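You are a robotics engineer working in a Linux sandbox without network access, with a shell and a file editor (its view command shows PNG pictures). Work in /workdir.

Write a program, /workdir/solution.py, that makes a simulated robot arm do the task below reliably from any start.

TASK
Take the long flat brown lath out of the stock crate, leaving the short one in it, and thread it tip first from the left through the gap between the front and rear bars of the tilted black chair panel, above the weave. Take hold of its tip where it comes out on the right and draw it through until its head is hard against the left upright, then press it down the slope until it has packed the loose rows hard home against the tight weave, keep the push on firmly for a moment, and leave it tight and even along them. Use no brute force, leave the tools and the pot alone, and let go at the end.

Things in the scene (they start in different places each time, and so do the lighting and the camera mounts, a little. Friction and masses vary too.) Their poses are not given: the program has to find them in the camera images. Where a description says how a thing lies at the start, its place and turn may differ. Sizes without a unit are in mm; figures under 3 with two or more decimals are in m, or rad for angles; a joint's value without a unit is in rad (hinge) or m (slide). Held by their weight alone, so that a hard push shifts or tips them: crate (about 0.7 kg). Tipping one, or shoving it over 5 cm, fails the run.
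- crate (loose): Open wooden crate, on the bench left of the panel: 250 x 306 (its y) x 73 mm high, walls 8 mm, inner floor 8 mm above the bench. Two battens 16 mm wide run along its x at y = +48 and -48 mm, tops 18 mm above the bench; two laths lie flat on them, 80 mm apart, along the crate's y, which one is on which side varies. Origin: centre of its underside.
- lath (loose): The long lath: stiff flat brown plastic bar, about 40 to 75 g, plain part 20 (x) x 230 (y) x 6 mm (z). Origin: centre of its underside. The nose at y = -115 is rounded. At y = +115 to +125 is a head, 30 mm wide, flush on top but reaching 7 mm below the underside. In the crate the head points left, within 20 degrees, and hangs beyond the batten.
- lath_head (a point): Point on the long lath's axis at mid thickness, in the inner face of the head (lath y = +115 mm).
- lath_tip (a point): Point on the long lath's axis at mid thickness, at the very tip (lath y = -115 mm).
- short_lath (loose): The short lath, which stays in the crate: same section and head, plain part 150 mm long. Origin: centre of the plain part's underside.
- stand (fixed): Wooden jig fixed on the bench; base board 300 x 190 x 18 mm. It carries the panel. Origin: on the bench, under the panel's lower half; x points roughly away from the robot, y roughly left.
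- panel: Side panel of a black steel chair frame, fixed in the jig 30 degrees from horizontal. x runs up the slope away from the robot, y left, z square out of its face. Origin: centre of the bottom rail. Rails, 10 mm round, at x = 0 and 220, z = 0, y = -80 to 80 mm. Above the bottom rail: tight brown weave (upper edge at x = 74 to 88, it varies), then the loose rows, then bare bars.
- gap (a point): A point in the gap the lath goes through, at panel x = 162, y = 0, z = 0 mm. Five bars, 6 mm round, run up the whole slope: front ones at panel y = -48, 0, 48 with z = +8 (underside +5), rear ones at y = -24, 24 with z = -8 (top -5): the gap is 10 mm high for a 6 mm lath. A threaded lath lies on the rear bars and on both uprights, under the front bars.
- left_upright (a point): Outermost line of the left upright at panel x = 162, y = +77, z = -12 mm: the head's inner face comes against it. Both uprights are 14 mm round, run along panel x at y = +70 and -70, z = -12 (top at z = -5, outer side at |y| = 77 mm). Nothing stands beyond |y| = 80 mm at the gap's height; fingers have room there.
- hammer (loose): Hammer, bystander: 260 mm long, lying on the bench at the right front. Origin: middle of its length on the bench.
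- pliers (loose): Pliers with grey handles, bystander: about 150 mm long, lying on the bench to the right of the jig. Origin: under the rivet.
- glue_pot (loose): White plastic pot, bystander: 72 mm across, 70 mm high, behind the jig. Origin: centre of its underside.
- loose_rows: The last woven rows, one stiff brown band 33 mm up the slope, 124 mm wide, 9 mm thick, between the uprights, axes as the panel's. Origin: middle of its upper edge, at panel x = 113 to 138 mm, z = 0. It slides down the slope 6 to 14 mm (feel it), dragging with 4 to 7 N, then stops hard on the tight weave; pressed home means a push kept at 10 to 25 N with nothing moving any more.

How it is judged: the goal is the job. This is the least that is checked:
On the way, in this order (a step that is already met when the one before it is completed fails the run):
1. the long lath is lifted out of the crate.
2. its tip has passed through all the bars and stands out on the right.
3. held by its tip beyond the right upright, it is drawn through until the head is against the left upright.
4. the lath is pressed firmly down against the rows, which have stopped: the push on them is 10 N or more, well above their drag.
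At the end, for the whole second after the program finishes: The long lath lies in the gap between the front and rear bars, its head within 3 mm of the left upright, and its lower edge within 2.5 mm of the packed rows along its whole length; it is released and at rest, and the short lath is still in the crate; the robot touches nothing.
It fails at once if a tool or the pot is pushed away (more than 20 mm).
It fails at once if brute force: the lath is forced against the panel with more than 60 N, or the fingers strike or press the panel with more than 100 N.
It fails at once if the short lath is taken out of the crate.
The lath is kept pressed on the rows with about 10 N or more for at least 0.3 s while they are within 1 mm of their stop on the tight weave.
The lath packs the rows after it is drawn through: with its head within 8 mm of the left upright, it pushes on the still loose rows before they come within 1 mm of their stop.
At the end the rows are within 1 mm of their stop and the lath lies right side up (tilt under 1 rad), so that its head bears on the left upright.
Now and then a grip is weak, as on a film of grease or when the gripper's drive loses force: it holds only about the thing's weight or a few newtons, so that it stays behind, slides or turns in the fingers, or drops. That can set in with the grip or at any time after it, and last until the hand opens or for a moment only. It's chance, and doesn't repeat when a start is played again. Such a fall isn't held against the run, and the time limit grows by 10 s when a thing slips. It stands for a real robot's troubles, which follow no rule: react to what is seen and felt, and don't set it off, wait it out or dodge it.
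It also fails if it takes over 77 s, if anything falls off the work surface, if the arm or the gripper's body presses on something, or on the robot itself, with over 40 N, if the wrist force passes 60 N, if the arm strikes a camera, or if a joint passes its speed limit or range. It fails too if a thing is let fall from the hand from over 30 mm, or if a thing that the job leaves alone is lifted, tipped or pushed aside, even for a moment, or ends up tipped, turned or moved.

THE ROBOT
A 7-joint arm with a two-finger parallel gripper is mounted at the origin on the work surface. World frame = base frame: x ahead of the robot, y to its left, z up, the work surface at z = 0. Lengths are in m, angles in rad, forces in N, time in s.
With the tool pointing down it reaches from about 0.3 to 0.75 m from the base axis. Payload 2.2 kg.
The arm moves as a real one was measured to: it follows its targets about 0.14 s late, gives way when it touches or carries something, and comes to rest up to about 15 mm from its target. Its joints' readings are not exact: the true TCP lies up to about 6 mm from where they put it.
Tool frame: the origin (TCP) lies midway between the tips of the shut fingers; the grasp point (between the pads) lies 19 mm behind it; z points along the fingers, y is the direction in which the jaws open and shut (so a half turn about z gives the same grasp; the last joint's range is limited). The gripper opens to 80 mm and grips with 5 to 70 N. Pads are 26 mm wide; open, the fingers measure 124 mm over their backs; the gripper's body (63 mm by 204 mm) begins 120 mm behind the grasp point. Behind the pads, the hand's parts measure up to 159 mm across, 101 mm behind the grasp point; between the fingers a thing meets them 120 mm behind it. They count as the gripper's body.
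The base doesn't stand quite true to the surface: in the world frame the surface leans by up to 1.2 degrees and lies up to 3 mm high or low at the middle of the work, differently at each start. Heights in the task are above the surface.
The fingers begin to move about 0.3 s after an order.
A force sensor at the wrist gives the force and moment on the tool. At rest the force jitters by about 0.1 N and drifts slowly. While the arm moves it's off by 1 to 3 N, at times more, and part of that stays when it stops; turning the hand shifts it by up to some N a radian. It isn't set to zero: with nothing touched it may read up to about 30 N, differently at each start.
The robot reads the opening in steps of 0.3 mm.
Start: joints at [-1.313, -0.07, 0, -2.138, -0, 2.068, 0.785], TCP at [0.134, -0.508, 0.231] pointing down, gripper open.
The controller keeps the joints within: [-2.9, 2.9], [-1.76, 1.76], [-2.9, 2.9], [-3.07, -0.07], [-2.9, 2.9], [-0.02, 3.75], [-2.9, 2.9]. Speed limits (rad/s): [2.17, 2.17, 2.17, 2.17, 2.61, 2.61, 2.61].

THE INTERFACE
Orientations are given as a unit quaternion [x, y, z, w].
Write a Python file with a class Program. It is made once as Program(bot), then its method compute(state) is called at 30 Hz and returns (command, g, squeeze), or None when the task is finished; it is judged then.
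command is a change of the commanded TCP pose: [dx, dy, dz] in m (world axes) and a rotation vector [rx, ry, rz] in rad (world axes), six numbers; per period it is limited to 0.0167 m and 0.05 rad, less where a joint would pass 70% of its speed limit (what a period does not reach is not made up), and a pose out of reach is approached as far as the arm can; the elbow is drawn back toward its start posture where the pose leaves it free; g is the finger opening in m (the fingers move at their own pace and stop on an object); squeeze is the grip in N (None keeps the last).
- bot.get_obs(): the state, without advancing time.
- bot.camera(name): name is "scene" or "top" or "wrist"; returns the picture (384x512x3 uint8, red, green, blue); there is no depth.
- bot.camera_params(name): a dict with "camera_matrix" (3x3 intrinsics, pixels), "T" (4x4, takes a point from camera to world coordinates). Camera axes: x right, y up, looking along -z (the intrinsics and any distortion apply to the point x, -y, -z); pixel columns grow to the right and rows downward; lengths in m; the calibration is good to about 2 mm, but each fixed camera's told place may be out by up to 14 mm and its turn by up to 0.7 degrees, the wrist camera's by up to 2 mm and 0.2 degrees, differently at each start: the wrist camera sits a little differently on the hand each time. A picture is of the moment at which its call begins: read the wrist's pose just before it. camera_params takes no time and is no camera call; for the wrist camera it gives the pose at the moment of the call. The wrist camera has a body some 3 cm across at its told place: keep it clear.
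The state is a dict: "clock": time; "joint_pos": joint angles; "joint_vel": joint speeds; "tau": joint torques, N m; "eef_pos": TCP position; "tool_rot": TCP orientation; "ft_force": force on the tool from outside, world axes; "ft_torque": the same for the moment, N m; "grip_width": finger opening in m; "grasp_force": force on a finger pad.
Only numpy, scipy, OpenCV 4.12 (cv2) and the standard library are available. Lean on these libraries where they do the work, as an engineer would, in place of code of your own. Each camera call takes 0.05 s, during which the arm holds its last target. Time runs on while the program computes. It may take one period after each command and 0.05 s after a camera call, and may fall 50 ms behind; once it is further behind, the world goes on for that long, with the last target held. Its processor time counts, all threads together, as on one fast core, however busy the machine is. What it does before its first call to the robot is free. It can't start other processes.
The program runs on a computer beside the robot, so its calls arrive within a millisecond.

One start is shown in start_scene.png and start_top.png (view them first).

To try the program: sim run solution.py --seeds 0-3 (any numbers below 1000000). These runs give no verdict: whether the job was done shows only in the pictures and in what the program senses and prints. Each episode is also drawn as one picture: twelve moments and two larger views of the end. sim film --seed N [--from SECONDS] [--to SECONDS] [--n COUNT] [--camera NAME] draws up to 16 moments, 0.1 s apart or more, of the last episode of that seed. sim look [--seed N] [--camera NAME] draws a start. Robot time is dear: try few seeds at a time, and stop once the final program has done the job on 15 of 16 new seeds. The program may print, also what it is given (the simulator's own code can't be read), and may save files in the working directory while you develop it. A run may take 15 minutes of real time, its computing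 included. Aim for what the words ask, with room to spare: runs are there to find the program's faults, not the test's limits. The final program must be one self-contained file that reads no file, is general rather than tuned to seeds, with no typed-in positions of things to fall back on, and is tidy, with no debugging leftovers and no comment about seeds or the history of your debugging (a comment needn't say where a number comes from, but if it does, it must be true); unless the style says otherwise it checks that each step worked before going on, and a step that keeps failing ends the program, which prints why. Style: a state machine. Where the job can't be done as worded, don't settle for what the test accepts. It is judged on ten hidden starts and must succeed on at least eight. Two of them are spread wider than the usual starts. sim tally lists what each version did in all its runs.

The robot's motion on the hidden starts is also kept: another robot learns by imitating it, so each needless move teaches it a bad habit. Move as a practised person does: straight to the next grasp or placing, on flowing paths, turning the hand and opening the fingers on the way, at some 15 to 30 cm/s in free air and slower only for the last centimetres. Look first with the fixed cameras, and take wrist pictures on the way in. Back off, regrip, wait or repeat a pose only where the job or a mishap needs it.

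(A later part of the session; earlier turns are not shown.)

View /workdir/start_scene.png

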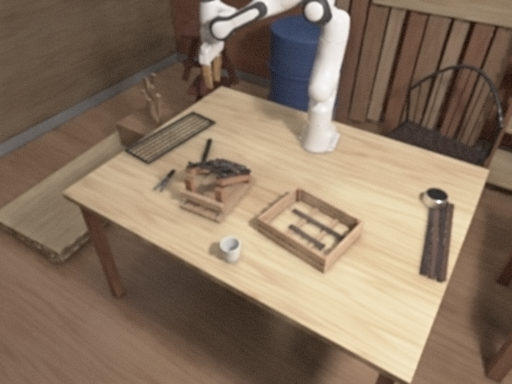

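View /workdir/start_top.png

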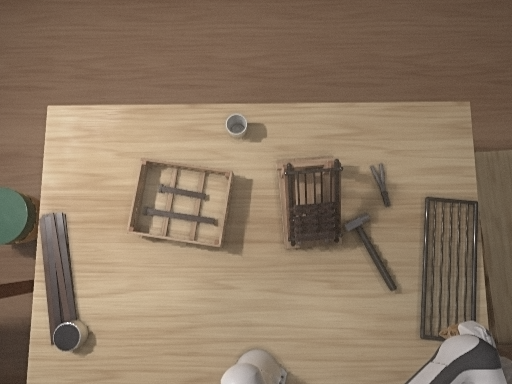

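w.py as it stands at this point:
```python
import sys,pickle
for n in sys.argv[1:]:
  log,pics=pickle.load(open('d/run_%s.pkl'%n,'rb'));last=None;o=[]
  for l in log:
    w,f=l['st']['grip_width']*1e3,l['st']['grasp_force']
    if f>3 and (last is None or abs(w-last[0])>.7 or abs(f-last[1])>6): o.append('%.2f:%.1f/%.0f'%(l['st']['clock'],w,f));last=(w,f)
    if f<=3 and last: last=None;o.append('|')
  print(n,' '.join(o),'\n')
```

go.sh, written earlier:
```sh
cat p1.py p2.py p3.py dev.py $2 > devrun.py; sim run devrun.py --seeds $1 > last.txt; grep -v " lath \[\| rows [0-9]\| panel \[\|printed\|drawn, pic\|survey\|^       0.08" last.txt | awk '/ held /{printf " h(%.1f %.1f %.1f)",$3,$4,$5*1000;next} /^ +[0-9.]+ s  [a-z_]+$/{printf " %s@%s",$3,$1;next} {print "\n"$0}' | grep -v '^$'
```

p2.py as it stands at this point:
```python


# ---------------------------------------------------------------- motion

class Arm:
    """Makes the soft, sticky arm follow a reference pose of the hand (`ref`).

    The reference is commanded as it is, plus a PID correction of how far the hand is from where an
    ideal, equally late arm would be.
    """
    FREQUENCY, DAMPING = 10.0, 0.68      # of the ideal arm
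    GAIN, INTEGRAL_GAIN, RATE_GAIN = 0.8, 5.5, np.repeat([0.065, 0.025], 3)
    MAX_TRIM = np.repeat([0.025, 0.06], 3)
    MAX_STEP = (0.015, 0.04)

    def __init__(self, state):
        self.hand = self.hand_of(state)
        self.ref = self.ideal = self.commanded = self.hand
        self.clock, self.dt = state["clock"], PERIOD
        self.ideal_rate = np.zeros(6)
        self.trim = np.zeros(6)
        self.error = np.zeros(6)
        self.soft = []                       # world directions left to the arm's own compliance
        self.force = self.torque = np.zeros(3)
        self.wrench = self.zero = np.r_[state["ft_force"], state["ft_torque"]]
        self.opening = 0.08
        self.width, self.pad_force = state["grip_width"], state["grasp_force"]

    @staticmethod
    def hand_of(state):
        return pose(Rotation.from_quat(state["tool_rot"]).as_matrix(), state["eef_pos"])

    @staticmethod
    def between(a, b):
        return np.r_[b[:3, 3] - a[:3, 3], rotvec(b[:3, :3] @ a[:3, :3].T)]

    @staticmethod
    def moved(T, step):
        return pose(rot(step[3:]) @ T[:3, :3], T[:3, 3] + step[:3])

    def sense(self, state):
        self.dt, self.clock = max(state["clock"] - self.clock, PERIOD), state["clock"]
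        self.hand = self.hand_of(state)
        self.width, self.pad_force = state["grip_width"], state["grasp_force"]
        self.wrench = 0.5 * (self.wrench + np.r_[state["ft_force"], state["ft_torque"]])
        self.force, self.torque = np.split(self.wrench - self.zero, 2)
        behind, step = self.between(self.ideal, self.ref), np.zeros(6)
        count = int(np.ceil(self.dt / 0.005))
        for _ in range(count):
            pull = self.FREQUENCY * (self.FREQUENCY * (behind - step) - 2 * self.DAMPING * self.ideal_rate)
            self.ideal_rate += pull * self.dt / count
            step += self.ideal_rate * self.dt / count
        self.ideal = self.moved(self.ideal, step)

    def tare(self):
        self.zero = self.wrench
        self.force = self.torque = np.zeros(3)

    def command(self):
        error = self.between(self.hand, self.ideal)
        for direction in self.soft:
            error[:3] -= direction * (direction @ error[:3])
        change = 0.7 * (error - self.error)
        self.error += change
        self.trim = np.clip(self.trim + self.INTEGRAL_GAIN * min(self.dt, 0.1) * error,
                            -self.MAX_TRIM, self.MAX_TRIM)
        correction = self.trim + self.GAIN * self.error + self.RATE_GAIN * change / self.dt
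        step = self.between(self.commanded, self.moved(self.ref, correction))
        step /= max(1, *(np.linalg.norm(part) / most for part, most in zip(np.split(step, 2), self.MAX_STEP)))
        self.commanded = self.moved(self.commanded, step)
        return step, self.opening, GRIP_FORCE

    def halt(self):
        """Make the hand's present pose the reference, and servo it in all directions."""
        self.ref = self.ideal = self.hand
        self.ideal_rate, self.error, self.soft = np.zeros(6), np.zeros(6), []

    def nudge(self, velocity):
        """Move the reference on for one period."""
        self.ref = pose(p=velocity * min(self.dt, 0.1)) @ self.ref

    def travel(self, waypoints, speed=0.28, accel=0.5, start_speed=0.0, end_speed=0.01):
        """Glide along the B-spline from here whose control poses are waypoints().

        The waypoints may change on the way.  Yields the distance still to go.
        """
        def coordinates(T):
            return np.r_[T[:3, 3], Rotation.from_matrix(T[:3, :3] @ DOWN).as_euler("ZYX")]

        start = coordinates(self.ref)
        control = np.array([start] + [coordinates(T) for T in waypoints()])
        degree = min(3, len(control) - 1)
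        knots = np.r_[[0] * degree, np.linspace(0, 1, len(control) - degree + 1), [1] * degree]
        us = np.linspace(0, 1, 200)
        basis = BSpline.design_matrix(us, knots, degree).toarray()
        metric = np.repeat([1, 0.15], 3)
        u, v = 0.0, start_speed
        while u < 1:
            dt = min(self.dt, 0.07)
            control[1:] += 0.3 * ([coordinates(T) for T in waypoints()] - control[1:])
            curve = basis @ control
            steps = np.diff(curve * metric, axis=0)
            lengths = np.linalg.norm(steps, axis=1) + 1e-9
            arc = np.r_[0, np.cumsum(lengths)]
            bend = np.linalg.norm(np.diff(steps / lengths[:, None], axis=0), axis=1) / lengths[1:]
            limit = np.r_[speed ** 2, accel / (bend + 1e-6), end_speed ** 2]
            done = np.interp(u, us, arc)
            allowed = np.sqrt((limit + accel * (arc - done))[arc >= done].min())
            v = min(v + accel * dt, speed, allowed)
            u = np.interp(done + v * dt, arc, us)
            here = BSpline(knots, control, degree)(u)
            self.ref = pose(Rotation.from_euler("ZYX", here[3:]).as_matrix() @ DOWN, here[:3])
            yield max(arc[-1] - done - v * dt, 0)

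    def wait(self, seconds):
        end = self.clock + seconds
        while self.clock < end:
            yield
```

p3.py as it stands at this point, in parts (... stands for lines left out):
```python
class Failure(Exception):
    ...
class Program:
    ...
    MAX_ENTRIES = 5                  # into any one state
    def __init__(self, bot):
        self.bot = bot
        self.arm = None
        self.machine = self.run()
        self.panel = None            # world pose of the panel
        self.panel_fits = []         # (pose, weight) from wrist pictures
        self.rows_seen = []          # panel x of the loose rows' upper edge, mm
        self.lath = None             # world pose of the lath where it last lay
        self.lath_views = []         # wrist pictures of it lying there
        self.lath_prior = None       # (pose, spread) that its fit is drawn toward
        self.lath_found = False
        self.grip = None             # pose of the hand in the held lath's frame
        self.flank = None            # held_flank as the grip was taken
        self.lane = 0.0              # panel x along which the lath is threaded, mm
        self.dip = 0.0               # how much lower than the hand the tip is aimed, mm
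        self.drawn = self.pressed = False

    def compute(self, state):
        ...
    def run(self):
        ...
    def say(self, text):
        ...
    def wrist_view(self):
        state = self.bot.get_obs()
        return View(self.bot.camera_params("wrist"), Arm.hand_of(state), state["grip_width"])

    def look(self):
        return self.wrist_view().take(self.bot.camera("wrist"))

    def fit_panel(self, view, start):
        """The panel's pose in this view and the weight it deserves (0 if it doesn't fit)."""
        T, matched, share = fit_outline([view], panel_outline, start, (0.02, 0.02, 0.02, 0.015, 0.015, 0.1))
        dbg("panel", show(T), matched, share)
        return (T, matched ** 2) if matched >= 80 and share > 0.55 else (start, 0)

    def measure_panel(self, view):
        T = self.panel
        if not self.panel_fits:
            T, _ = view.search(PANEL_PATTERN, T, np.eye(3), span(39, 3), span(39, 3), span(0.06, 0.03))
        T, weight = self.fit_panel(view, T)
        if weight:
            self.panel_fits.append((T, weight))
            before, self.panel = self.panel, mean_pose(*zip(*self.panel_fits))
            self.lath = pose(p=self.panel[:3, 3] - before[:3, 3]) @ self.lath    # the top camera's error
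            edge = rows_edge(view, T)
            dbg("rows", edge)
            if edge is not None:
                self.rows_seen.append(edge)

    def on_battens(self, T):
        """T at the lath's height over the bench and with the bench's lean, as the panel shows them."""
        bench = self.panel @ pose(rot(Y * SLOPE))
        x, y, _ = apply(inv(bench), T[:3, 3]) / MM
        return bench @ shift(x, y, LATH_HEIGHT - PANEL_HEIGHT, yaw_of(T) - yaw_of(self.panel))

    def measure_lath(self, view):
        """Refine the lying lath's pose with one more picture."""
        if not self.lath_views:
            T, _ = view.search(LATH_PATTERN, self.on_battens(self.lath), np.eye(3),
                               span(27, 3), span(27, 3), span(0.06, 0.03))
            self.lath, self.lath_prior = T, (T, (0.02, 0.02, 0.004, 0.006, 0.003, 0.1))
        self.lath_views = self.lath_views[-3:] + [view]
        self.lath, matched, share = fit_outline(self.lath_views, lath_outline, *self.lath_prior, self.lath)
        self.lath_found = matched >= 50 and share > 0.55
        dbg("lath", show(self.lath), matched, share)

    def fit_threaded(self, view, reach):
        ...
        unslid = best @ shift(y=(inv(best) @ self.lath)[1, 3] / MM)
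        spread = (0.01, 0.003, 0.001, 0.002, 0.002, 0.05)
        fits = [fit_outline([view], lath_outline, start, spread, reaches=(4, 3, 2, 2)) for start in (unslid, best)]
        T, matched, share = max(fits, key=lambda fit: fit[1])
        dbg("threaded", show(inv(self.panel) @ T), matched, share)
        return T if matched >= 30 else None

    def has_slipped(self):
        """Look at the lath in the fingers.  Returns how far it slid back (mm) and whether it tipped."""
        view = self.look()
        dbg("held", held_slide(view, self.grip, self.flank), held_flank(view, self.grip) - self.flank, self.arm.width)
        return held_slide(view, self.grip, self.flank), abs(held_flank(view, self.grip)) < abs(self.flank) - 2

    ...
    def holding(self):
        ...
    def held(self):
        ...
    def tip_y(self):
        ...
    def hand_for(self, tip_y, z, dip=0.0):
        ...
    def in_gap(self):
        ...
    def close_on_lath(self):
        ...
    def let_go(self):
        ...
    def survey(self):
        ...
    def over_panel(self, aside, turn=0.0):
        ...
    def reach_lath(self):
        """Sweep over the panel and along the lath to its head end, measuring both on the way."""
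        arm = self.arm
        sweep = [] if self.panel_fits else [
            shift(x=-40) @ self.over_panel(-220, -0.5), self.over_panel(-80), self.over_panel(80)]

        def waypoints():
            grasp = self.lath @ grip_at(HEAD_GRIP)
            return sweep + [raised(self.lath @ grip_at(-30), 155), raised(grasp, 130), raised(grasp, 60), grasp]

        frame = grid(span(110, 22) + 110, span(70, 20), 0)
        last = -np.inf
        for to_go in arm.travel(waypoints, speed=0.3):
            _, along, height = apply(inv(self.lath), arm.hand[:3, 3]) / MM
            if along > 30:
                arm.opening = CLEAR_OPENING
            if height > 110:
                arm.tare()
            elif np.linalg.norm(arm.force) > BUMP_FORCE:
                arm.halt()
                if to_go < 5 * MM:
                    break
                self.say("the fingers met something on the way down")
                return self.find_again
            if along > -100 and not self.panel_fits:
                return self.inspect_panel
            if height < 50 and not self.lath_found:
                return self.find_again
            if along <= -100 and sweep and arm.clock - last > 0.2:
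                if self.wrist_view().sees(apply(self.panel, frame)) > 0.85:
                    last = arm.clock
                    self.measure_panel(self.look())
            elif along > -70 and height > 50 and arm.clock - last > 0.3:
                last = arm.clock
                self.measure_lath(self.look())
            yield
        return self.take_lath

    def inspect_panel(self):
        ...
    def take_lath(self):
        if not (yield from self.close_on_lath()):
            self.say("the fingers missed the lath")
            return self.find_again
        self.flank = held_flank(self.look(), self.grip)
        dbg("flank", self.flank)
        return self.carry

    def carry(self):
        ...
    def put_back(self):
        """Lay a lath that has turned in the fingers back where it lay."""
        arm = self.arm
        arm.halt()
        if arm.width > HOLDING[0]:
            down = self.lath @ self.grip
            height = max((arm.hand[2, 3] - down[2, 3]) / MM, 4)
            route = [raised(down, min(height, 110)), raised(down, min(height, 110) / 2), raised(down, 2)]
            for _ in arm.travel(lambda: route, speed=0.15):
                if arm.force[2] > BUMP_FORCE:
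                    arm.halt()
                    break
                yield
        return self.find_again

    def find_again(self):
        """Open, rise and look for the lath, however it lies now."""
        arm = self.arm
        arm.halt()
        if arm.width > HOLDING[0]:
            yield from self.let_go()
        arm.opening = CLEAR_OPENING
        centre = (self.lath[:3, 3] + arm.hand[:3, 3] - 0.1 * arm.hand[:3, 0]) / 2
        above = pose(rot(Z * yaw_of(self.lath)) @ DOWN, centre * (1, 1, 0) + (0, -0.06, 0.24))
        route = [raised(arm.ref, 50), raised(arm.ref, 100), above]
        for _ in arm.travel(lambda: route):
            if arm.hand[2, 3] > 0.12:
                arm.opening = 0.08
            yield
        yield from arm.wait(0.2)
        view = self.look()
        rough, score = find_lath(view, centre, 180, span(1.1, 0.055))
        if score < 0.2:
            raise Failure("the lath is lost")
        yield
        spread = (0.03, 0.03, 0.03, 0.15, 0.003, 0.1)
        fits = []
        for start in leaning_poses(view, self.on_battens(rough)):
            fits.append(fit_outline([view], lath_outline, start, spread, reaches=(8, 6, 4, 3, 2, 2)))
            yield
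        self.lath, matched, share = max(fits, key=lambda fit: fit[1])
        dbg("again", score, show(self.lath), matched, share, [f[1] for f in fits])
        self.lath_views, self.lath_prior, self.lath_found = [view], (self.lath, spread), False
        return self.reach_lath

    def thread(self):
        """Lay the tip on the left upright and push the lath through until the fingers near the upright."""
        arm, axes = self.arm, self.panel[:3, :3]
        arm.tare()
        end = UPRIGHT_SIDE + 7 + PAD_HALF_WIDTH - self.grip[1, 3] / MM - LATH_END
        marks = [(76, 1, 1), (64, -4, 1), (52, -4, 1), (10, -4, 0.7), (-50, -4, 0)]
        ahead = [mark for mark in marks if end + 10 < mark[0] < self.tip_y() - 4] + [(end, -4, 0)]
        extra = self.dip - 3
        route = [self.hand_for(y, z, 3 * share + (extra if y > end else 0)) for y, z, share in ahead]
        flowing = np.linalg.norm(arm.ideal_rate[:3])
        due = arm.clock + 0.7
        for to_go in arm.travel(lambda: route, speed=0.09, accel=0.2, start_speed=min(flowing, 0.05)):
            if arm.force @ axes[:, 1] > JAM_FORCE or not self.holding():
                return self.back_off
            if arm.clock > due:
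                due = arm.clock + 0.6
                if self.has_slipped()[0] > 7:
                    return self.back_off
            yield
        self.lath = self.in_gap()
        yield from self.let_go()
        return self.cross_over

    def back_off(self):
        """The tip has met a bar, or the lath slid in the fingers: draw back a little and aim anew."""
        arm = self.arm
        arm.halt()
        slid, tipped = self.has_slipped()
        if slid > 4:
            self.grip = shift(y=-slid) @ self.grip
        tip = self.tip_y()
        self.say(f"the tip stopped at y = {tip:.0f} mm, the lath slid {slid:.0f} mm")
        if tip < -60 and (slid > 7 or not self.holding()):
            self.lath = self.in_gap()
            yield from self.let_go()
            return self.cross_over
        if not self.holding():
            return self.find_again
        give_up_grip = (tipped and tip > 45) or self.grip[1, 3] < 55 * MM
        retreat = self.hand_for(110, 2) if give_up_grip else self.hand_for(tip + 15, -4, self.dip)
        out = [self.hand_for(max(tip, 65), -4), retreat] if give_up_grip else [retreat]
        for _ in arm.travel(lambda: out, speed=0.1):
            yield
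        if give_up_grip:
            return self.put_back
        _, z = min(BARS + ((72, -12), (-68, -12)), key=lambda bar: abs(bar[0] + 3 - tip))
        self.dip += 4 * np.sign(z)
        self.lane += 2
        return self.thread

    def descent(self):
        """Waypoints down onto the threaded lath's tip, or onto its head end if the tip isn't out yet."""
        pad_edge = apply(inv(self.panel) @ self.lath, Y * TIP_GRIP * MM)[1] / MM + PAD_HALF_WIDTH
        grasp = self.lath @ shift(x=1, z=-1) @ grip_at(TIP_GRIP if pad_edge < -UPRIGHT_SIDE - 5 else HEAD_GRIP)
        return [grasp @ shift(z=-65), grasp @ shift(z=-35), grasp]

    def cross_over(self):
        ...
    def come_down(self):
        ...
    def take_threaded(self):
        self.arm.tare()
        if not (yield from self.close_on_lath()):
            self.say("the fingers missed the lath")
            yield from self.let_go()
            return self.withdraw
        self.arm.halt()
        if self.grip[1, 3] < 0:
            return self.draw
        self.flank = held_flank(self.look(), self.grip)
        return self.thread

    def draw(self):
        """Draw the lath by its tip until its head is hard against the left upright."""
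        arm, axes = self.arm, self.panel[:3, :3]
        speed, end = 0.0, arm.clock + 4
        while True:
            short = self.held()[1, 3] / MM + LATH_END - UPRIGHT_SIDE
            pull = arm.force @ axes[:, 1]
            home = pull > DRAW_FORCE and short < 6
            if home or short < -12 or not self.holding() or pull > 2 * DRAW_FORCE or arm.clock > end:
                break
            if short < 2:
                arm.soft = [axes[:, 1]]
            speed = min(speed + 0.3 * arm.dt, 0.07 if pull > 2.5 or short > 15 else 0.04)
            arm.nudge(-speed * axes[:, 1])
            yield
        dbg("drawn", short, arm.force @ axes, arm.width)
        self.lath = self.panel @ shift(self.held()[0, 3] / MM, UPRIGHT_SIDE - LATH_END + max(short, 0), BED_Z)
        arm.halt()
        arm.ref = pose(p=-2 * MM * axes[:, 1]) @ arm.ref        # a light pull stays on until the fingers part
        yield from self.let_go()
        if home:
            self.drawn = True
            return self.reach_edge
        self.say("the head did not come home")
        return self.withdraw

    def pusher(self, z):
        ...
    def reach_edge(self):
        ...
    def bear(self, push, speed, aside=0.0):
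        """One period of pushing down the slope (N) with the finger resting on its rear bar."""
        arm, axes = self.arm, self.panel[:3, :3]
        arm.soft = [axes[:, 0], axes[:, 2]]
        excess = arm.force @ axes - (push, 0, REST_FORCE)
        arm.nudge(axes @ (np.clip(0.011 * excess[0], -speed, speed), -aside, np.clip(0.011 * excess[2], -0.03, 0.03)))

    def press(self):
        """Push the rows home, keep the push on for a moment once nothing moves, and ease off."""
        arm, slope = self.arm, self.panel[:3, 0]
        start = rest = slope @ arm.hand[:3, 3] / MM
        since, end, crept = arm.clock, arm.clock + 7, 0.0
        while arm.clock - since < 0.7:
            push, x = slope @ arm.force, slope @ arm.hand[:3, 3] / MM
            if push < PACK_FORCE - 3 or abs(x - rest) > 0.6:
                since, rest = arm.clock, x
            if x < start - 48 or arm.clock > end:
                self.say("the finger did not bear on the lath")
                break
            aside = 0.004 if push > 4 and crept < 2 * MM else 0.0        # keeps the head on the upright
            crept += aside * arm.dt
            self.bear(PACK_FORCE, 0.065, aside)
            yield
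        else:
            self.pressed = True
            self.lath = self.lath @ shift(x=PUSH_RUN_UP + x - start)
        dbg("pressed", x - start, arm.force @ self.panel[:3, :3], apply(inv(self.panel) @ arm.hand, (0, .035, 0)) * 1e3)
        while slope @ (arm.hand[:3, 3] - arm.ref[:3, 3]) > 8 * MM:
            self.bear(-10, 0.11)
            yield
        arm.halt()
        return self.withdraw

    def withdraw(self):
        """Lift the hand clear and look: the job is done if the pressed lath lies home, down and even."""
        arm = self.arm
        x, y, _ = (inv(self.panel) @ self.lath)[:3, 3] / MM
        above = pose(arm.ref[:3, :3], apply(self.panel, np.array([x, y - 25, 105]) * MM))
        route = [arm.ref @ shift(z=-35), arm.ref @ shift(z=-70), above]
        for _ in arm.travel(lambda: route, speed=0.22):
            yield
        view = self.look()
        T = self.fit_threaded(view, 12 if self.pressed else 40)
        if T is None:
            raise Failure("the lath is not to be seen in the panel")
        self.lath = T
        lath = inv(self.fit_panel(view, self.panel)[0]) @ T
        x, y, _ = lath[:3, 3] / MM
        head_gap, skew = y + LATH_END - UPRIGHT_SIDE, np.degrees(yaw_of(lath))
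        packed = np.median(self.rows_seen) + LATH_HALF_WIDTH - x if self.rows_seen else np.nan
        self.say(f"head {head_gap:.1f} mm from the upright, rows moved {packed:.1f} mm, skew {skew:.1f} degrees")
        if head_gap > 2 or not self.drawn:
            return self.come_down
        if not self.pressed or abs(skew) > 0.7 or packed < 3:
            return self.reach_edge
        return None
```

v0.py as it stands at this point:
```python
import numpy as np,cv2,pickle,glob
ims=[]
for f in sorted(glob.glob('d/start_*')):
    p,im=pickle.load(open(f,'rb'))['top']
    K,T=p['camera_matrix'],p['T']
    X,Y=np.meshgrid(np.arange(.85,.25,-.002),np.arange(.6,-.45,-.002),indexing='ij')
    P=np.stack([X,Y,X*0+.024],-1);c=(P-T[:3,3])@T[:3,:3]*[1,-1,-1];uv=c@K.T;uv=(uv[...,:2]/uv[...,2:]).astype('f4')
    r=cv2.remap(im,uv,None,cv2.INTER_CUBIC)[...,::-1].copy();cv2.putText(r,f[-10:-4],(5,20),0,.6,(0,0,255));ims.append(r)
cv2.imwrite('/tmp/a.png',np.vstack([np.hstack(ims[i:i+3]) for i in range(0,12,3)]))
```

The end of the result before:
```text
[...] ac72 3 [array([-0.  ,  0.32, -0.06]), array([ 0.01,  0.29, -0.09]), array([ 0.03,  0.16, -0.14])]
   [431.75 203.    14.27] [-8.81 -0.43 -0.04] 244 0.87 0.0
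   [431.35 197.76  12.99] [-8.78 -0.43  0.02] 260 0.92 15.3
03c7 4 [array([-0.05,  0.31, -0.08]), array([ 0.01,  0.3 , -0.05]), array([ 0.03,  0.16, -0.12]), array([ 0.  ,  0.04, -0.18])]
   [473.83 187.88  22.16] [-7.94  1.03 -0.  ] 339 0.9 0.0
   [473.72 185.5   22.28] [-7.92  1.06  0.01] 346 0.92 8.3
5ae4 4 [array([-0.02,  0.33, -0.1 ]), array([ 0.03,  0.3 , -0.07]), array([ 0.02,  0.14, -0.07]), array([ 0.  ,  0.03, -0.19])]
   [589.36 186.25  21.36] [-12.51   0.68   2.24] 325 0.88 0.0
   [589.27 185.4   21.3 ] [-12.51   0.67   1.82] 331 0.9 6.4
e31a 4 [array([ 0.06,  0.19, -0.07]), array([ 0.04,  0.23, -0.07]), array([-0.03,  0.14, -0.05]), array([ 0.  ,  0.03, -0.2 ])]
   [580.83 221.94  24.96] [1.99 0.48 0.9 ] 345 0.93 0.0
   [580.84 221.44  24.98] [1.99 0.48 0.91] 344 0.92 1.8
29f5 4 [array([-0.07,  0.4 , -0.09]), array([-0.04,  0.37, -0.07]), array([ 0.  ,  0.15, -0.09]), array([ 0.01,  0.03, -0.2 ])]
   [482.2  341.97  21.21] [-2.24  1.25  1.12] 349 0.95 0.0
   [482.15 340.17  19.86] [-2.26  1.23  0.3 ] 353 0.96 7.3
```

```bash
cd /workdir; python3 - <<'E'
s=open('p2.py').read()
s=s.replace("metric = np.repeat([1, 0.15], 3)","metric = np.array([1, 1, 1, 0.15, 0.35, 0.35])       # m of path that a rad of turn counts for")
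s=s.replace("        self.ideal_rate = np.zeros(6)\n        self.trim","        self.twist, self.ideal_rate = np.zeros(6), np.zeros(6)\n        self.speed = 0.0                     # the speed limit of the travel under way\n        self.trim")
s=s.replace("        self.hand = self.hand_of(state)\n        self.width, self.pad_force = state[\"grip_width\"], state[\"grasp_force\"]\n        self.wrench = 0.5","        before, self.hand = self.hand, self.hand_of(state)\n        self.twist = self.between(before, self.hand) / self.dt\n        self.width, self.pad_force = state[\"grip_width\"], state[\"grasp_force\"]\n        self.wrench = 0.5")
s=s.replace("u, v = 0.0, start_speed","u, v, self.speed = 0.0, start_speed, speed").replace("np.r_[speed ** 2, accel","np.r_[np.inf, accel")
s=s.replace("v = min(v + accel * dt, speed, allowed)","v = min(np.clip(self.speed, v - accel * dt, v + accel * dt), allowed)")
s=s.replace("The waypoints may change on the way.","The waypoints and self.speed may change on the way.")
open('p2.py','w').write(s)

s=open('p3.py').read()
s=s.replace("self.panel_fits = []         # (pose, weight) from wrist pictures","self.panel_views = []        # wrist pictures that show it well\n        self.lag = USUAL_LAG         # of the wrist pictures")
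s=s.replace("self.panel_fits","self.panel_views")
s=s.replace('''Arm.hand_of(state), state["grip_width"])''','''Arm.hand_of(state), state["grip_width"], self.arm.twist)''')
s=s.replace('''self.wrist_view().take(self.bot.camera("wrist"))''','''self.wrist_view().take(self.bot.camera("wrist")).backdate(self.lag)

    def look_in_hand(self):
        return self.look().backdate(0)''')
s=s.replace("held_flank(self.look(),","held_flank(self.look_in_hand(),").replace("        view = self.look()\n        dbg(\"held\"","        view = self.look_in_hand()\n        dbg(\"held\"")
s=s.replace("matched >= 80 and share > 0.55","matched >= 80 and share > 0.5")
s=s.replace('''            self.panel_views.append((T, weight))
            before, self.panel = self.panel, mean_pose(*zip(*self.panel_views))
            self.lath = pose(p=self.panel[:3, 3] - before[:3, 3]) @ self.lath    # the top camera's error
''','''            self.lath = pose(p=T[:3, 3] - self.panel[:3, 3]) @ self.lath         # the top camera's error
            self.panel = T
            self.panel_views.append(view)
''')
s=s.replace('''    def on_battens(''','''    def average_panel(self):
        """The mean of the panel's fits in all its pictures, with the lag as it is known by now."""
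        poses, weights = zip(*(self.fit_panel(view.backdate(self.lag), self.panel) for view in self.panel_views))
        self.panel = mean_pose(poses, np.add(weights, 1))

    def on_battens(''')
a=s.index("        if not self.lath_views:");b=s.index("        self.lath_found = matched")
s=s[:a]+'''        flat = self.on_battens(self.lath)
        if not self.lath_views:
            self.average_panel()
            flat, _ = view.search(LATH_PATTERN, self.on_battens(self.lath), np.eye(3),
                                  span(27, 3), span(27, 3), span(0.06, 0.03))
            self.lath = flat
        off = inv(flat) @ self.lath
        if abs(off[2, 3]) < 7 * MM and abs(off[2, 1]) < 0.04:
            self.lath_prior = flat, (0.02, 0.02, 0.004, 0.003, 0.003, 0.1)
        self.lath_views = self.lath_views[-4:] + [view]
        self.lath, matched, share = fit_outline(self.lath_views, lath_outline, *self.lath_prior, self.lath,
                                                fit_lag=True)
        self.lag = view.lag
'''+s[b:]
s=s.replace('dbg("lath", show(self.lath), matched, share)','dbg("lath", show(self.lath), matched, share, self.lag)')
s=s.replace("abs(self.flank) - 2","abs(self.flank) - 3")
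s=s.replace("self.over_panel(-220, -0.5)","self.over_panel(-230, -0.3)")
s=s.replace('''            if along > 30:
''','''            aside = apply(inv(self.panel), arm.hand[:3, 3])[1] / MM
            arm.speed = 0.17 if sweep and -200 < aside < -70 else 0.3        # less blur over the panel
            if along > 30:
''')
s=s.replace("if along <= -100 and sweep and arm.clock - last > 0.2:","if along <= -100 and sweep and aside > -150 and arm.clock - last > 0.3:")
s=s.replace('''        self.flank = held_flank(self.look_in_hand(), self.grip)
        dbg("flank", self.flank)
''','''        self.flank = held_flank(self.look_in_hand(), self.grip)
        self.average_panel()
        dbg("flank", self.flank, self.lag, show(self.panel), show(self.lath))
''')
s=s.replace("self.has_slipped()[0] > 7","self.has_slipped()[0] > 10").replace("if slid > 4:","if slid > 6:").replace("slid > 7 or","slid > 10 or")
s=s.replace('''        pad_edge = apply(inv(self.panel) @ self.lath, Y * TIP_GRIP * MM)[1] / MM + PAD_HALF_WIDTH
        grasp = self.lath @ shift(x=1, z=-1) @ grip_at(TIP_GRIP if pad_edge < -UPRIGHT_SIDE - 5 else HEAD_GRIP)
''','''        clear = -UPRIGHT_SIDE - 8 - PAD_HALF_WIDTH - (inv(self.panel) @ self.lath)[1, 3] / MM
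        grasp = self.lath @ shift(x=1, z=-1) @ grip_at(min(TIP_GRIP, clear) if clear > TIP_GRIP - 10 else HEAD_GRIP)
''')
a=s.index('        """Draw the lath by its tip');b=s.index("        while True:\n            short")
s=s[:a]+'''        """Draw the lath by its tip until its head is hard against the left upright.

        The tip is held a little high and the head low: a lifted head wedges on the round upright.
        """
        arm, axes = self.arm, self.panel[:3, :3]
        if self.drawn:
            eased = pose(p=6 * MM * axes[:, 1]) @ arm.ref        # frees a head that has wedged
            for _ in arm.travel(lambda: [eased]):
                yield
            yield from arm.wait(0.4)
        speed, start, end = 0.0, arm.clock, arm.clock + 4
        rise = BED_Z * MM - (inv(self.panel) @ self.lath)[2, 3]
        tilt = np.r_[axes[:, 2] * max(2 * MM, rise), axes[:, 0] * -0.04]
'''+s[b:]
s=s.replace('''            arm.nudge(-speed * axes[:, 1])
''','''            arm.nudge(-speed * axes[:, 1])
            if arm.clock - start < 0.4:
                arm.ref = arm.moved(arm.ref, tilt * arm.dt / 0.4)
''').replace('''        rise = BED_Z * MM - (inv(self.panel) @ self.lath)[2, 3]
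        tilt = np.r_[axes[:, 2] * max(2 * MM, rise), axes[:, 0] * -0.04]''','''        tilt = np.r_[axes[:, 2] * 2 * MM, axes[:, 0] * -0.04]''')
a=s.index("    def bear(");b=s.index("    def press(")
s=s[:a]+'''    def bear(self, push, speed):
        """One period of pushing down the slope (N).

        The finger rests lightly on its rear bar and, once it meets the lath, leans as lightly to
        the right, which keeps the head on the upright.
        """
        arm, axes = self.arm, self.panel[:3, :3]
        force = arm.force @ axes
        free = [0, 1, 2] if force[0] > 4 else [0, 2]
        velocity = np.clip((0.011, 0.005, 0.011) * (force - (push, REST_FORCE, REST_FORCE)),
                           (-speed, -0.01, -0.03), (speed, 0.01, 0.03))
        arm.soft = list(axes.T[free])
        arm.nudge(axes[:, free] @ velocity[free])

'''+s[b:]
s=s.replace("since, end, crept = arm.clock, arm.clock + 7, 0.0","since, end = arm.clock, arm.clock + 7")
s=s.replace('''            aside = 0.004 if push > 4 and crept < 2 * MM else 0.0        # keeps the head on the upright
            crept += aside * arm.dt
            self.bear(PACK_FORCE, 0.065, aside)''','''            self.bear(PACK_FORCE, 0.065)''')
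s=s.replace('''        if head_gap > 2 or not self.drawn:
            return self.come_down
        if not self.pressed or abs(skew) > 0.7 or packed < 3:''','''        if head_gap > 2 or not self.drawn or (self.pressed and abs(skew) > 0.7):
            return self.come_down
        if not self.pressed or packed < 3:''')
s=s.replace("self.drawn = True","self.drawn, self.pressed = True, False")
s=s.replace('''                    break
                yield
        return self.find_again
''','''                    return self.find_again
                yield
            yield from self.let_go()
            yield from arm.wait(0.25)
            view = self.look()
            T, _ = view.search(LATH_PATTERN, self.lath, np.eye(3), span(8, 2), span(10, 2), span(0.06, 0.02))
            T, matched, share = fit_outline([view], lath_outline, T, (0.01, 0.01, 0.001, 0.001, 0.001, 0.05))
            dbg("back", show(inv(self.lath) @ T), matched, share)
            if matched >= 45 and share > 0.8:
                self.lath = T
                for _ in arm.travel(lambda: [self.lath @ grip_at(HEAD_GRIP)]):
                    yield
                return self.take_lath
        return self.find_again
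''').replace("                    arm.halt()\n                    return self.find_again","                    return self.find_again")
s=s.replace("Lay a lath that has turned in the fingers back where it lay.","Lay a lath that has turned in the fingers back where it lay and, if it lies well, grip it anew.")
open('p3.py','w').write(s)
E
sed -i "s/\[0,.035,0\]/[0,.035,0]/" lg.py; sh go.sh 9,11,12,13 || true; python3 w.py $(grep -o 'run_....' last.txt | cut -c5-)
```

```text
seed 9: ran (28.78 s)
  peaks (forces smoothed over 0.04 s; joint_speed as a share of its limit): {'wrist_N': 19.56, 'joint_speed': 0.51}
 reach_lath@0.1 take_lath@6.0
       6.68 closed 0.0173 [ 0.67 98.28 -8.31] [-0.28  0.05 -0.06] [-0.46 -0.11 -0.61]
       6.68 flank 11.0 0.0034 [ 381.08 -256.03   81.91] [  6.02 -28.77  -0.35] [485.53 186.86  19.33] [ 6.6   1.27 -0.33]
 carry@6.7 h(0.0 -0.5 17.3) h(0.0 -0.5 17.3)
      8.0 s  the lath slipped or snagged
 put_back@8.0
       10.53 back [ 3.04 -7.5  -0.04] [-0.48  0.01  0.05] 48 0.8571
 take_lath@10.8
       11.58 closed 0.0142 [ 0.57 97.73 -5.15] [-0.04 -0.13  0.03] [-0.21 -0.1   0.62]
       11.58 flank 3.0 0.0034 [ 381.11 -256.03   81.93] [  6.02 -28.82  -0.33] [489.41 179.75  19.27] [ 6.12  1.29 -0.29]
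 carry@11.6 h(0.0 0.0 14.2) h(0.0 0.0 14.2) h(0.0 0.0 14.2) h(0.0 0.0 14.2) thread@13.8 h(0.0 0.0 14.2) h(0.0 0.0 14.2) h(0.0 0.0 14.2) h(0.0 0.0 14.2) cross_over@17.0
       17.67 threaded [139.05   7.6   -7.21] [-1.42  0.    0.07] 80 0.8247
       17.98 threaded [139.06   7.72  -6.99] [-1.4  -0.01  0.05] 81 0.8351
 take_threaded@19.1
       19.93 closed 0.0114 [   3.25 -108.39   -6.68] [ 0.42 -0.34  0.01] [-0.22 -0.26  0.19]
 draw@19.9
       21.13 drawn -3.9947 [-1.19  7.41  2.02] 0.0111
 reach_edge@21.7 press@23.7
       25.70 pressed -27.5836 [19.35  2.01  0.82] [124.91  21.42 -11.03]
 withdraw@26.2
       27.43 threaded [121.57 -37.09  -6.06] [ 0.08  0.   -0.  ] 64 0.6598
     27.4 s  head 0.8 mm from the upright, rows moved 10.1 mm, skew 0.0 degrees
 done@27.4
    d/run_2227.pkl
seed 11: ran (23.78 s)
  peaks (forces smoothed over 0.04 s; joint_speed as a share of its limit): {'wrist_N': 19.75, 'joint_speed': 0.68}
 reach_lath@0.1 take_lath@5.5
       6.28 closed 0.0173 [ 0.48 98.66 -8.25] [-0.31  0.04 -0.06] [-0.36  0.06 -0.15]
       6.28 flank 12.0 0.0161 [ 393.39 -193.62   73.83] [-10.88 -30.3   -0.94] [431.35 198.55  13.09] [-8.87  0.66 -0.61]
 carry@6.3 h(1.7 -1.0 17.3) h(1.2 -2.0 17.3) h(2.7 -1.8 17.3) h(2.7 -1.0 17.3) thread@8.6 h(3.7 -0.2 17.3) h(3.2 3.8 17.3) h(4.2 3.8 17.3) h(3.2 3.8 17.3) cross_over@11.7
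       12.47 threaded [139.24  -2.18  -5.03] [-0.18  0.    0.  ] 63 0.7079
       12.78 threaded [139.17  -1.53  -8.6 ] [-0.1   0.    0.08] 76 0.7835
 take_threaded@13.9
       14.63 closed 0.017 [   4.63 -100.87   -8.12] [-0.16 -0.15 -0.05] [-0.73 -0.56 -0.25]
 draw@14.6
       15.83 drawn -1.2109 [-0.69  7.14  0.22] 0.017
 reach_edge@16.3 press@18.3
       20.50 pressed -25.8442 [18.91  1.89  0.66] [133.13  23.44  -6.94]
 withdraw@21.2
       22.43 threaded [128.22 -35.55  -5.93] [-0.13  0.   -0.  ] 65 0.6701
     22.4 s  head 0.1 mm from the upright, rows moved 7.6 mm, skew 0.0 degrees
 done@22.4
    d/run_0757.pkl
seed 12: ran (23.58 s)
  peaks (forces smoothed over 0.04 s; joint_speed as a share of its limit): {'wrist_N': 18.5, 'joint_speed': 0.45}
 reach_lath@0.1 take_lath@5.6
       6.35 closed 0.0173 [ 1.03 98.87 -7.54] [-0.32 -0.02 -0.05] [-0.34 -0.13 -0.69]
       6.35 flank 9.5 0.0037 [ 521.35 -163.34   81.43] [ -7.67 -30.54  -0.66] [568.35 165.3   19.69] [-9.16 -0.53 -0.6 ]
 carry@6.3 h(3.9 -0.2 17.3) h(3.4 0.0 17.3) h(3.4 -0.2 17.3) h(2.9 0.5 17.3) thread@8.4 h(3.9 0.0 17.3) h(4.4 6.2 17.3) h(4.4 1.0 17.3) h(3.9 -0.2 17.3) cross_over@11.6
       12.33 threaded [139.4    0.15  -5.21] [-0.27  0.   -0.  ] 73 0.8202
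       12.65 threaded [139.71   1.59  -7.32] [-0.21  0.01  0.03] 81 0.8351
 take_threaded@13.8
       14.50 closed 0.0173 [  3.34 -99.58  -9.15] [-0.13 -0.2   0.14] [-0.2   0.09  0.61]
 draw@14.5
       15.63 drawn 0.5045 [-0.91  7.15  0.95] 0.0173
 reach_edge@16.1 press@18.1
       20.33 pressed -32.914 [19.1   1.72  1.19] [126.09  22.02 -10.68]
 withdraw@21.0
       22.23 threaded [120.8  -37.05  -6.85] [0.13 0.   0.01] 63 0.6495
     22.2 s  head -0.3 mm from the upright, rows moved 11.7 mm, skew 0.0 degrees
 done@22.2
    d/run_8d20.pkl
seed 13: ran (23.72 s)
  peaks (forces smoothed over 0.04 s; joint_speed as a share of its limit): {'wrist_N': 18.94, 'joint_speed': 0.42}
 reach_lath@0.1 take_lath@5.8
       6.52 closed 0.0173 [ 0.54 98.64 -7.94] [-0.35  0.01 -0.09] [-0.11 -0.2  -0.71]
       6.52 flank 13.0 0.0082 [ 465.99 -195.78   78.76] [ -6.46 -29.08   0.33] [457.21 185.28  22.03] [-10.07   0.9    0.5 ]
 carry@6.5 h(4.6 -2.0 17.3) h(6.1 -2.5 17.3) h(6.1 -2.5 17.3) h(5.1 -1.8 17.3) thread@8.8 h(6.1 -1.0 17.3) h(6.1 2.8 17.3) h(6.1 -1.0 17.3) h(5.1 -1.8 17.3) cross_over@11.9
       12.67 threaded [142.07   0.54  -5.22] [-0.48  0.   -0.01] 66 0.7416
       12.98 threaded [141.91   2.6   -7.32] [-0.52  0.    0.03] 77 0.7938
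 take_threaded@14.1
       14.83 closed 0.0173 [   3.44 -100.7    -9.12] [-0.15 -0.22  0.1 ] [-0.29 -0.33  0.15]
 draw@14.8
       15.83 drawn 2.1296 [-0.6   8.14  0.55] 0.0173
 reach_edge@16.3 press@18.3
       20.50 pressed -29.0696 [18.99  1.79  1.41] [132.5   21.94  -8.84]
 withdraw@21.1
       22.37 threaded [128.74 -35.5   -6.06] [ 0.37  0.   -0.  ] 60 0.6186
     22.4 s  head -0.0 mm from the upright, rows moved 5.7 mm, skew -0.0 degrees
 done@22.4
    d/run_4465.pkl
4 run
2227 6.62:17.9/12 6.65:17.3/32 8.00:15.9/18 8.03:17.9/7 8.07:14.5/32 10.10:15.6/19 10.13:17.9/6 | 11.45:17.6/10 11.48:14.8/32 16.80:15.6/19 16.83:17.9/6 | 19.80:17.6/6 19.83:14.5/23 19.87:12.2/32 19.90:11.4/32 21.47:12.5/22 21.50:14.8/13 21.53:17.6/5 | 24.23:70.1/3 | 24.33:70.1/4 25.60:70.1/10 26.10:70.1/3 | 

0757 6.22:17.9/12 6.25:17.3/32 11.60:18.5/5 | 14.57:17.9/13 14.60:17.0/32 16.17:18.2/5 | 18.97:70.1/3 | 19.20:70.1/3 19.90:70.1/9 | 

8d20 6.28:17.9/12 6.32:17.3/32 11.47:18.5/5 | 14.43:17.9/18 14.47:17.3/32 15.97:18.5/5 | 18.97:70.1/3 | 

4465 6.45:17.9/13 6.48:17.3/32 11.80:18.5/5 | 14.77:17.9/20 14.80:17.3/32 16.17:18.5/5 | 19.17:70.1/3 |
```

```bash
cd /workdir; python3 - <<'E'
import pickle,numpy as np,cv2
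log,pics=pickle.load(open('d/run_0757.pkl','rb'))
v=np.array([l['st']['joint_vel'] for l in log]);i,j=np.unravel_index(abs(v).argmax(),v.shape);print(log[i]['st']['clock'],j,v[i].round(2),log[i]['st']['joint_pos'].round(2))
log,pics=pickle.load(open('d/run_2227.pkl','rb'))
cv2.imwrite('/tmp/a.png',np.hstack([cv2.resize(p[2][:,130:400,::-1],None,fx=2.2,fy=2.2) for p in pics if 10<p[0]['clock']<12.5]))
s=open('p3.py').read()
s=s.replace("self.flank = held_flank(self.look_in_hand(), self.grip)","self.note_flank()")
s=s.replace('''    def has_slipped(''','''    def note_flank(self):
        """Note where the flank is seen in a sound grip.  A shadow beside it can make it seem further out."""
        self.flank = np.clip(held_flank(self.look_in_hand(), self.grip), -11, 11)

    def has_slipped(''').replace("start - 48","start - 52")
open('p3.py','w').write(s)
E
mk(){ cat > $1 <<E

_D = Program
class Program(_D):
    t0 = None
    def $2(s):
        if s.t0 is None: s.t0 = s.arm.clock
        return (yield from super().$2())
    def compute(s, st):
        r = super().compute(st)
        if r is not None and s.t0 is not None and $3 <= st['clock'] - s.t0 < $4: r = (r[0], $5, r[2])
        return r
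E
}
mk f1.py carry 0.75 1.3 0.04; mk f2.py carry 1.35 1.9 0.04; mk f3.py draw 0.0 0.7 0.024
cat > f4.py <<'E'

_D = Program
class Program(_D):
    once = False
    def thread(s):
        if not s.once: s.once = True; s.dip = -6.0
        return (yield from super().thread())
E
sh go.sh 14 f1.py; sh go.sh 15 f2.py; sh go.sh 16 f3.py; sh go.sh 17 f4.py
```

View /tmp/a.png

```text
13.6 4 [ 0.78  0.64 -0.52  0.29  1.77  0.06 -1.37] [ 0.37 -0.14 -0.95 -2.56  0.51  2.94 -1.68]
seed 14: ran (32.45 s)
  peaks (forces smoothed over 0.04 s; joint_speed as a share of its limit): {'wrist_N': 19.58, 'joint_speed': 0.61}
 reach_lath@0.1 take_lath@6.0
       6.68 closed 0.0173 [ 0.59 98.67 -8.12] [-0.26  0.03 -0.03] [-1.08  0.01 -0.73]
       6.68 flank 11.0 0.0107 [414.85 -89.66  78.11] [  7.64 -30.11  -0.51] [441.56 314.16  15.83] [ 1.99 -0.11 -0.33]
 carry@6.7 h(4.7 -0.5 17.3) h(0.0 -0.8 17.3)
      7.8 s  the lath slipped or snagged
 put_back@7.8
       10.20 back [0.31 7.79 0.16] [ 8.61 -0.01  0.  ] 12 0.2105
 find_again@10.2
       12.53 again 0.5384 [465.88 246.53  52.93] [ 16.76  -0.13 -14.61] 93 0.9588 [np.int64(80), np.int64(80), np.int64(82), np.int64(82), np.int64(83), np.int64(80), np.int64(93)]
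 reach_lath@12.5 take_lath@14.7
       15.40 closed 0.0173 [ 1.77 97.47 -6.09] [ 0.05 -0.24 -0.33] [ 0.34  0.14 -0.72]
       15.40 flank 10.25 0.0 [414.34 -87.97  78.27] [  8.03 -30.09  -0.54] [467.06 246.8   52.68] [ 16.6   -0.07 -14.92]
 carry@15.4 h(1.0 -0.2 17.3) h(0.0 0.0 17.3) h(0.0 1.0 17.3) thread@17.4 h(1.5 -0.2 17.3) h(1.0 5.5 17.3) h(1.5 1.5 17.3) h(0.0 5.5 17.3) cross_over@20.5
       21.23 threaded [146.72  -0.91  -5.17] [-0.7   0.   -0.01] 74 0.8315
       21.55 threaded [146.53  -0.79  -6.61] [-0.61  0.    0.02] 81 0.8351
 take_threaded@22.7
       23.43 closed 0.017 [   3.85 -101.73   -8.1 ] [ 0.08  0.13 -0.31] [-0.91 -0.18 -0.62]
 draw@23.4
       24.50 drawn -2.9842 [-0.99  7.34  0.02] 0.017
 reach_edge@25.0 press@26.9
       29.20 pressed -28.7092 [18.87  1.75  1.33] [135.58  22.22 -10.06]
 withdraw@29.8
       31.10 threaded [130.4  -38.18  -6.32] [0.04 0.   0.  ] 63 0.6495
     31.1 s  head -0.1 mm from the upright, rows moved 9.8 mm, skew 0.0 degrees
 done@31.1
    d/run_9bf5.pkl
1 run
seed 15: ran (39.38 s)
  peaks (forces smoothed over 0.04 s; joint_speed as a share of its limit): {'wrist_N': 31.61, 'joint_speed': 0.61}
 reach_lath@0.1 take_lath@5.5
       6.18 closed 0.0173 [ 0.88 98.72 -8.11] [-0.4   0.02 -0.11] [-0.56  0.04 -0.55]
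       6.18 flank 9.5 0.0175 [ 406.52 -161.72   75.4 ] [-11.36 -29.03  -0.07] [437.01 174.75  21.  ] [-2.11  1.03 -0.02]
 carry@6.2 h(0.0 -0.5 17.3) h(0.0 -0.2 17.3) h(0.0 -0.5 17.3)
      7.9 s  the lath slipped or snagged
 put_back@7.9
       11.05 back [  1.31 -14.59   0.05] [-3.87  0.    0.06] 9 0.1731
 find_again@11.1
       13.35 again 0.4387 [516.03 206.12  29.8 ] [-1.43  0.97  2.3 ] 55 0.6707 [np.int64(51), np.int64(55), np.int64(46), np.int64(48), np.int64(46), np.int64(50), np.int64(45)]
 reach_lath@13.3
     15.0 s  the fingers met something on the way down
 find_again@15.0
       17.17 again 0.5259 [571.46  33.66  60.18] [ 7.57  0.98 13.  ] 72 0.7423 [np.int64(71), np.int64(65), np.int64(65), np.int64(67), np.int64(72), np.int64(64), np.int64(69)]
 reach_lath@17.2 take_lath@19.4
       20.17 closed 0.0173 [ 4.41 96.2  -2.71] [-0.15 -0.55 -0.07] [-0.05  0.59 10.24]
       20.17 flank 8.25 0.0125 [ 406.48 -160.73   75.45] [-11.36 -28.99  -0.17] [567.86  71.33  54.61] [  3.87   0.88 -17.04]
 carry@20.2
     20.5 s  the lath slipped or snagged
 put_back@20.5
       21.45 back [-3.38 -3.33 -0.21] [-1.31  0.34  0.01] 52 0.8525
 take_lath@21.6
       22.37 closed 0.0173 [ 0.67 97.86 -4.74] [ 0.09 -0.12  0.1 ] [  0.02   0.1  -12.32]
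       22.37 flank 9.0 0.0125 [ 406.51 -160.81   75.41] [-11.35 -28.94  -0.15] [564.71  67.87  55.43] [  2.52   0.82 -17.04]
 carry@22.4 h(1.9 -1.0 17.3) h(1.9 0.0 17.3) h(3.4 0.5 17.3) thread@24.3 h(2.9 0.2 17.3) h(2.9 5.0 17.3) h(2.9 6.8 17.3) h(2.4 6.8 17.3) cross_over@27.5
       28.17 threaded [131.95  -1.85  -5.04] [-0.05 -0.    0.  ] 58 0.6667
       28.48 threaded [131.74  -3.06  -5.61] [-0.13 -0.    0.01] 62 0.6392
 take_threaded@29.6
       30.37 closed 0.017 [   4.5 -101.    -8.2] [-0.03 -0.05 -0.19] [-0.12 -0.13  0.02]
 draw@30.4
       31.50 drawn -2.7126 [-0.22  7.21  0.  ] 0.017
 reach_edge@32.0 press@33.9
       36.10 pressed -21.9193 [18.69  2.04  2.4 ] [131.02  23.65 -11.23]
 withdraw@36.8
       38.03 threaded [123.83 -37.01  -7.93] [ 0.19 -0.    0.03] 65 0.6701
     38.0 s  head 0.3 mm from the upright, rows moved 7.4 mm, skew 0.2 degrees
 done@38.0
    d/run_9c71.pkl
1 run
seed 16: ran (27.87 s)
  peaks (forces smoothed over 0.04 s; joint_speed as a share of its limit): {'wrist_N': 18.87, 'joint_speed': 0.41}
 reach_lath@0.1 take_lath@5.6
       6.35 closed 0.0173 [ 0.88 98.43 -8.38] [-0.45  0.07 -0.13] [-0.33 -0.44 -1.01]
       6.35 flank 10.25 0.0 [ 403.08 -230.35   84.12] [ -3.7  -29.67  -0.68] [440.85 129.83  22.19] [ 8.76  0.45 -0.57]
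 carry@6.3 h(0.0 -0.2 17.3) h(0.0 -0.2 17.3) h(0.0 -0.8 17.3) h(0.0 0.5 17.3) thread@8.5 h(0.0 0.5 17.3) h(0.0 5.5 17.3) h(0.0 0.8 17.3) h(0.0 1.0 17.3) cross_over@11.6
       12.33 threaded [132.88  -5.4   -5.13] [ 0.11  0.   -0.  ] 70 0.8046
       12.65 threaded [132.95  -4.79  -6.4 ] [0.18 0.01 0.02] 77 0.7938
 take_threaded@13.8
       14.53 closed 0.017 [   5.29 -101.11   -8.05] [-0.15 -0.37  0.07] [-0.77  0.2   0.08]
 draw@14.5
       14.97 drawn 21.4862 [-0.08  0.18  0.38] 0.0233
     15.6 s  the head did not come home
 withdraw@15.6
       16.87 threaded [132.48  -9.85  -6.85] [ 1.43 -0.    0.02] 70 0.7216
     16.9 s  head 26.6 mm from the upright, rows moved -3.9 mm, skew 1.4 degrees
 come_down@16.9 take_threaded@18.1
       18.85 closed 0.0173 [   1.94 -100.04   -7.92] [-0.06 -0.04  0.01] [-0.62 -0.07  0.05]
 draw@18.9
       19.82 drawn 0.1301 [-0.56  7.33  0.87] 0.0173
 reach_edge@20.3 press@22.2
       24.75 pressed -18.9376 [19.24  2.22  2.01] [127.73  21.37 -12.27]
 withdraw@25.2
       26.52 threaded [122.57 -37.4   -6.47] [0.05 0.   0.01] 62 0.6392
     26.5 s  head 0.2 mm from the upright, rows moved 5.4 mm, skew 0.0 degrees
 done@26.5
    d/run_8634.pkl
1 run
seed 17: ran (24.15 s)
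  peaks (forces smoothed over 0.04 s; joint_speed as a share of its limit): {'wrist_N': 18.85, 'joint_speed': 0.46}
 reach_lath@0.1 take_lath@5.8
       6.52 closed 0.0173 [ 0.79 98.58 -7.85] [-0.31 -0.   -0.06] [-0.82 -1.18 -1.41]
       6.52 flank 11.0 0.0 [ 489.66 -107.99   78.47] [ -4.09 -30.17   1.  ] [489.71 279.46  26.26] [ 2.57 -0.29  0.84]
 carry@6.5 h(1.1 -0.8 17.3) h(0.1 -1.5 17.3) h(0.6 -0.8 17.3) h(1.1 -1.0 17.3) thread@8.7 h(0.1 -0.5 17.3) h(0.1 4.8 17.3) h(0.6 -1.2 17.3) h(1.1 -1.5 17.3) cross_over@12.0
       12.77 threaded [133.63  -4.29  -5.21] [-0.38  0.01 -0.01] 67 0.7528
       13.08 threaded [134.16  -2.91  -7.47] [-0.34  0.    0.02] 78 0.8041
 take_threaded@14.2
       14.93 closed 0.0173 [   4.21 -100.     -9.1 ] [-0.15 -0.24  0.06] [-0.62  0.25 -0.04]
 draw@14.9
       16.13 drawn -1.8108 [-1.15  7.24  0.94] 0.0173
 reach_edge@16.6 press@18.6
       20.87 pressed -33.0014 [18.89  1.87  1.49] [121.84  22.03 -10.96]
 withdraw@21.5
       22.80 threaded [116.81 -38.01  -6.73] [0.01 0.   0.  ] 62 0.6392
     22.8 s  head -0.3 mm from the upright, rows moved 9.7 mm, skew 0.0 degrees
 done@22.8
    d/run_16aa.pkl
1 run
```

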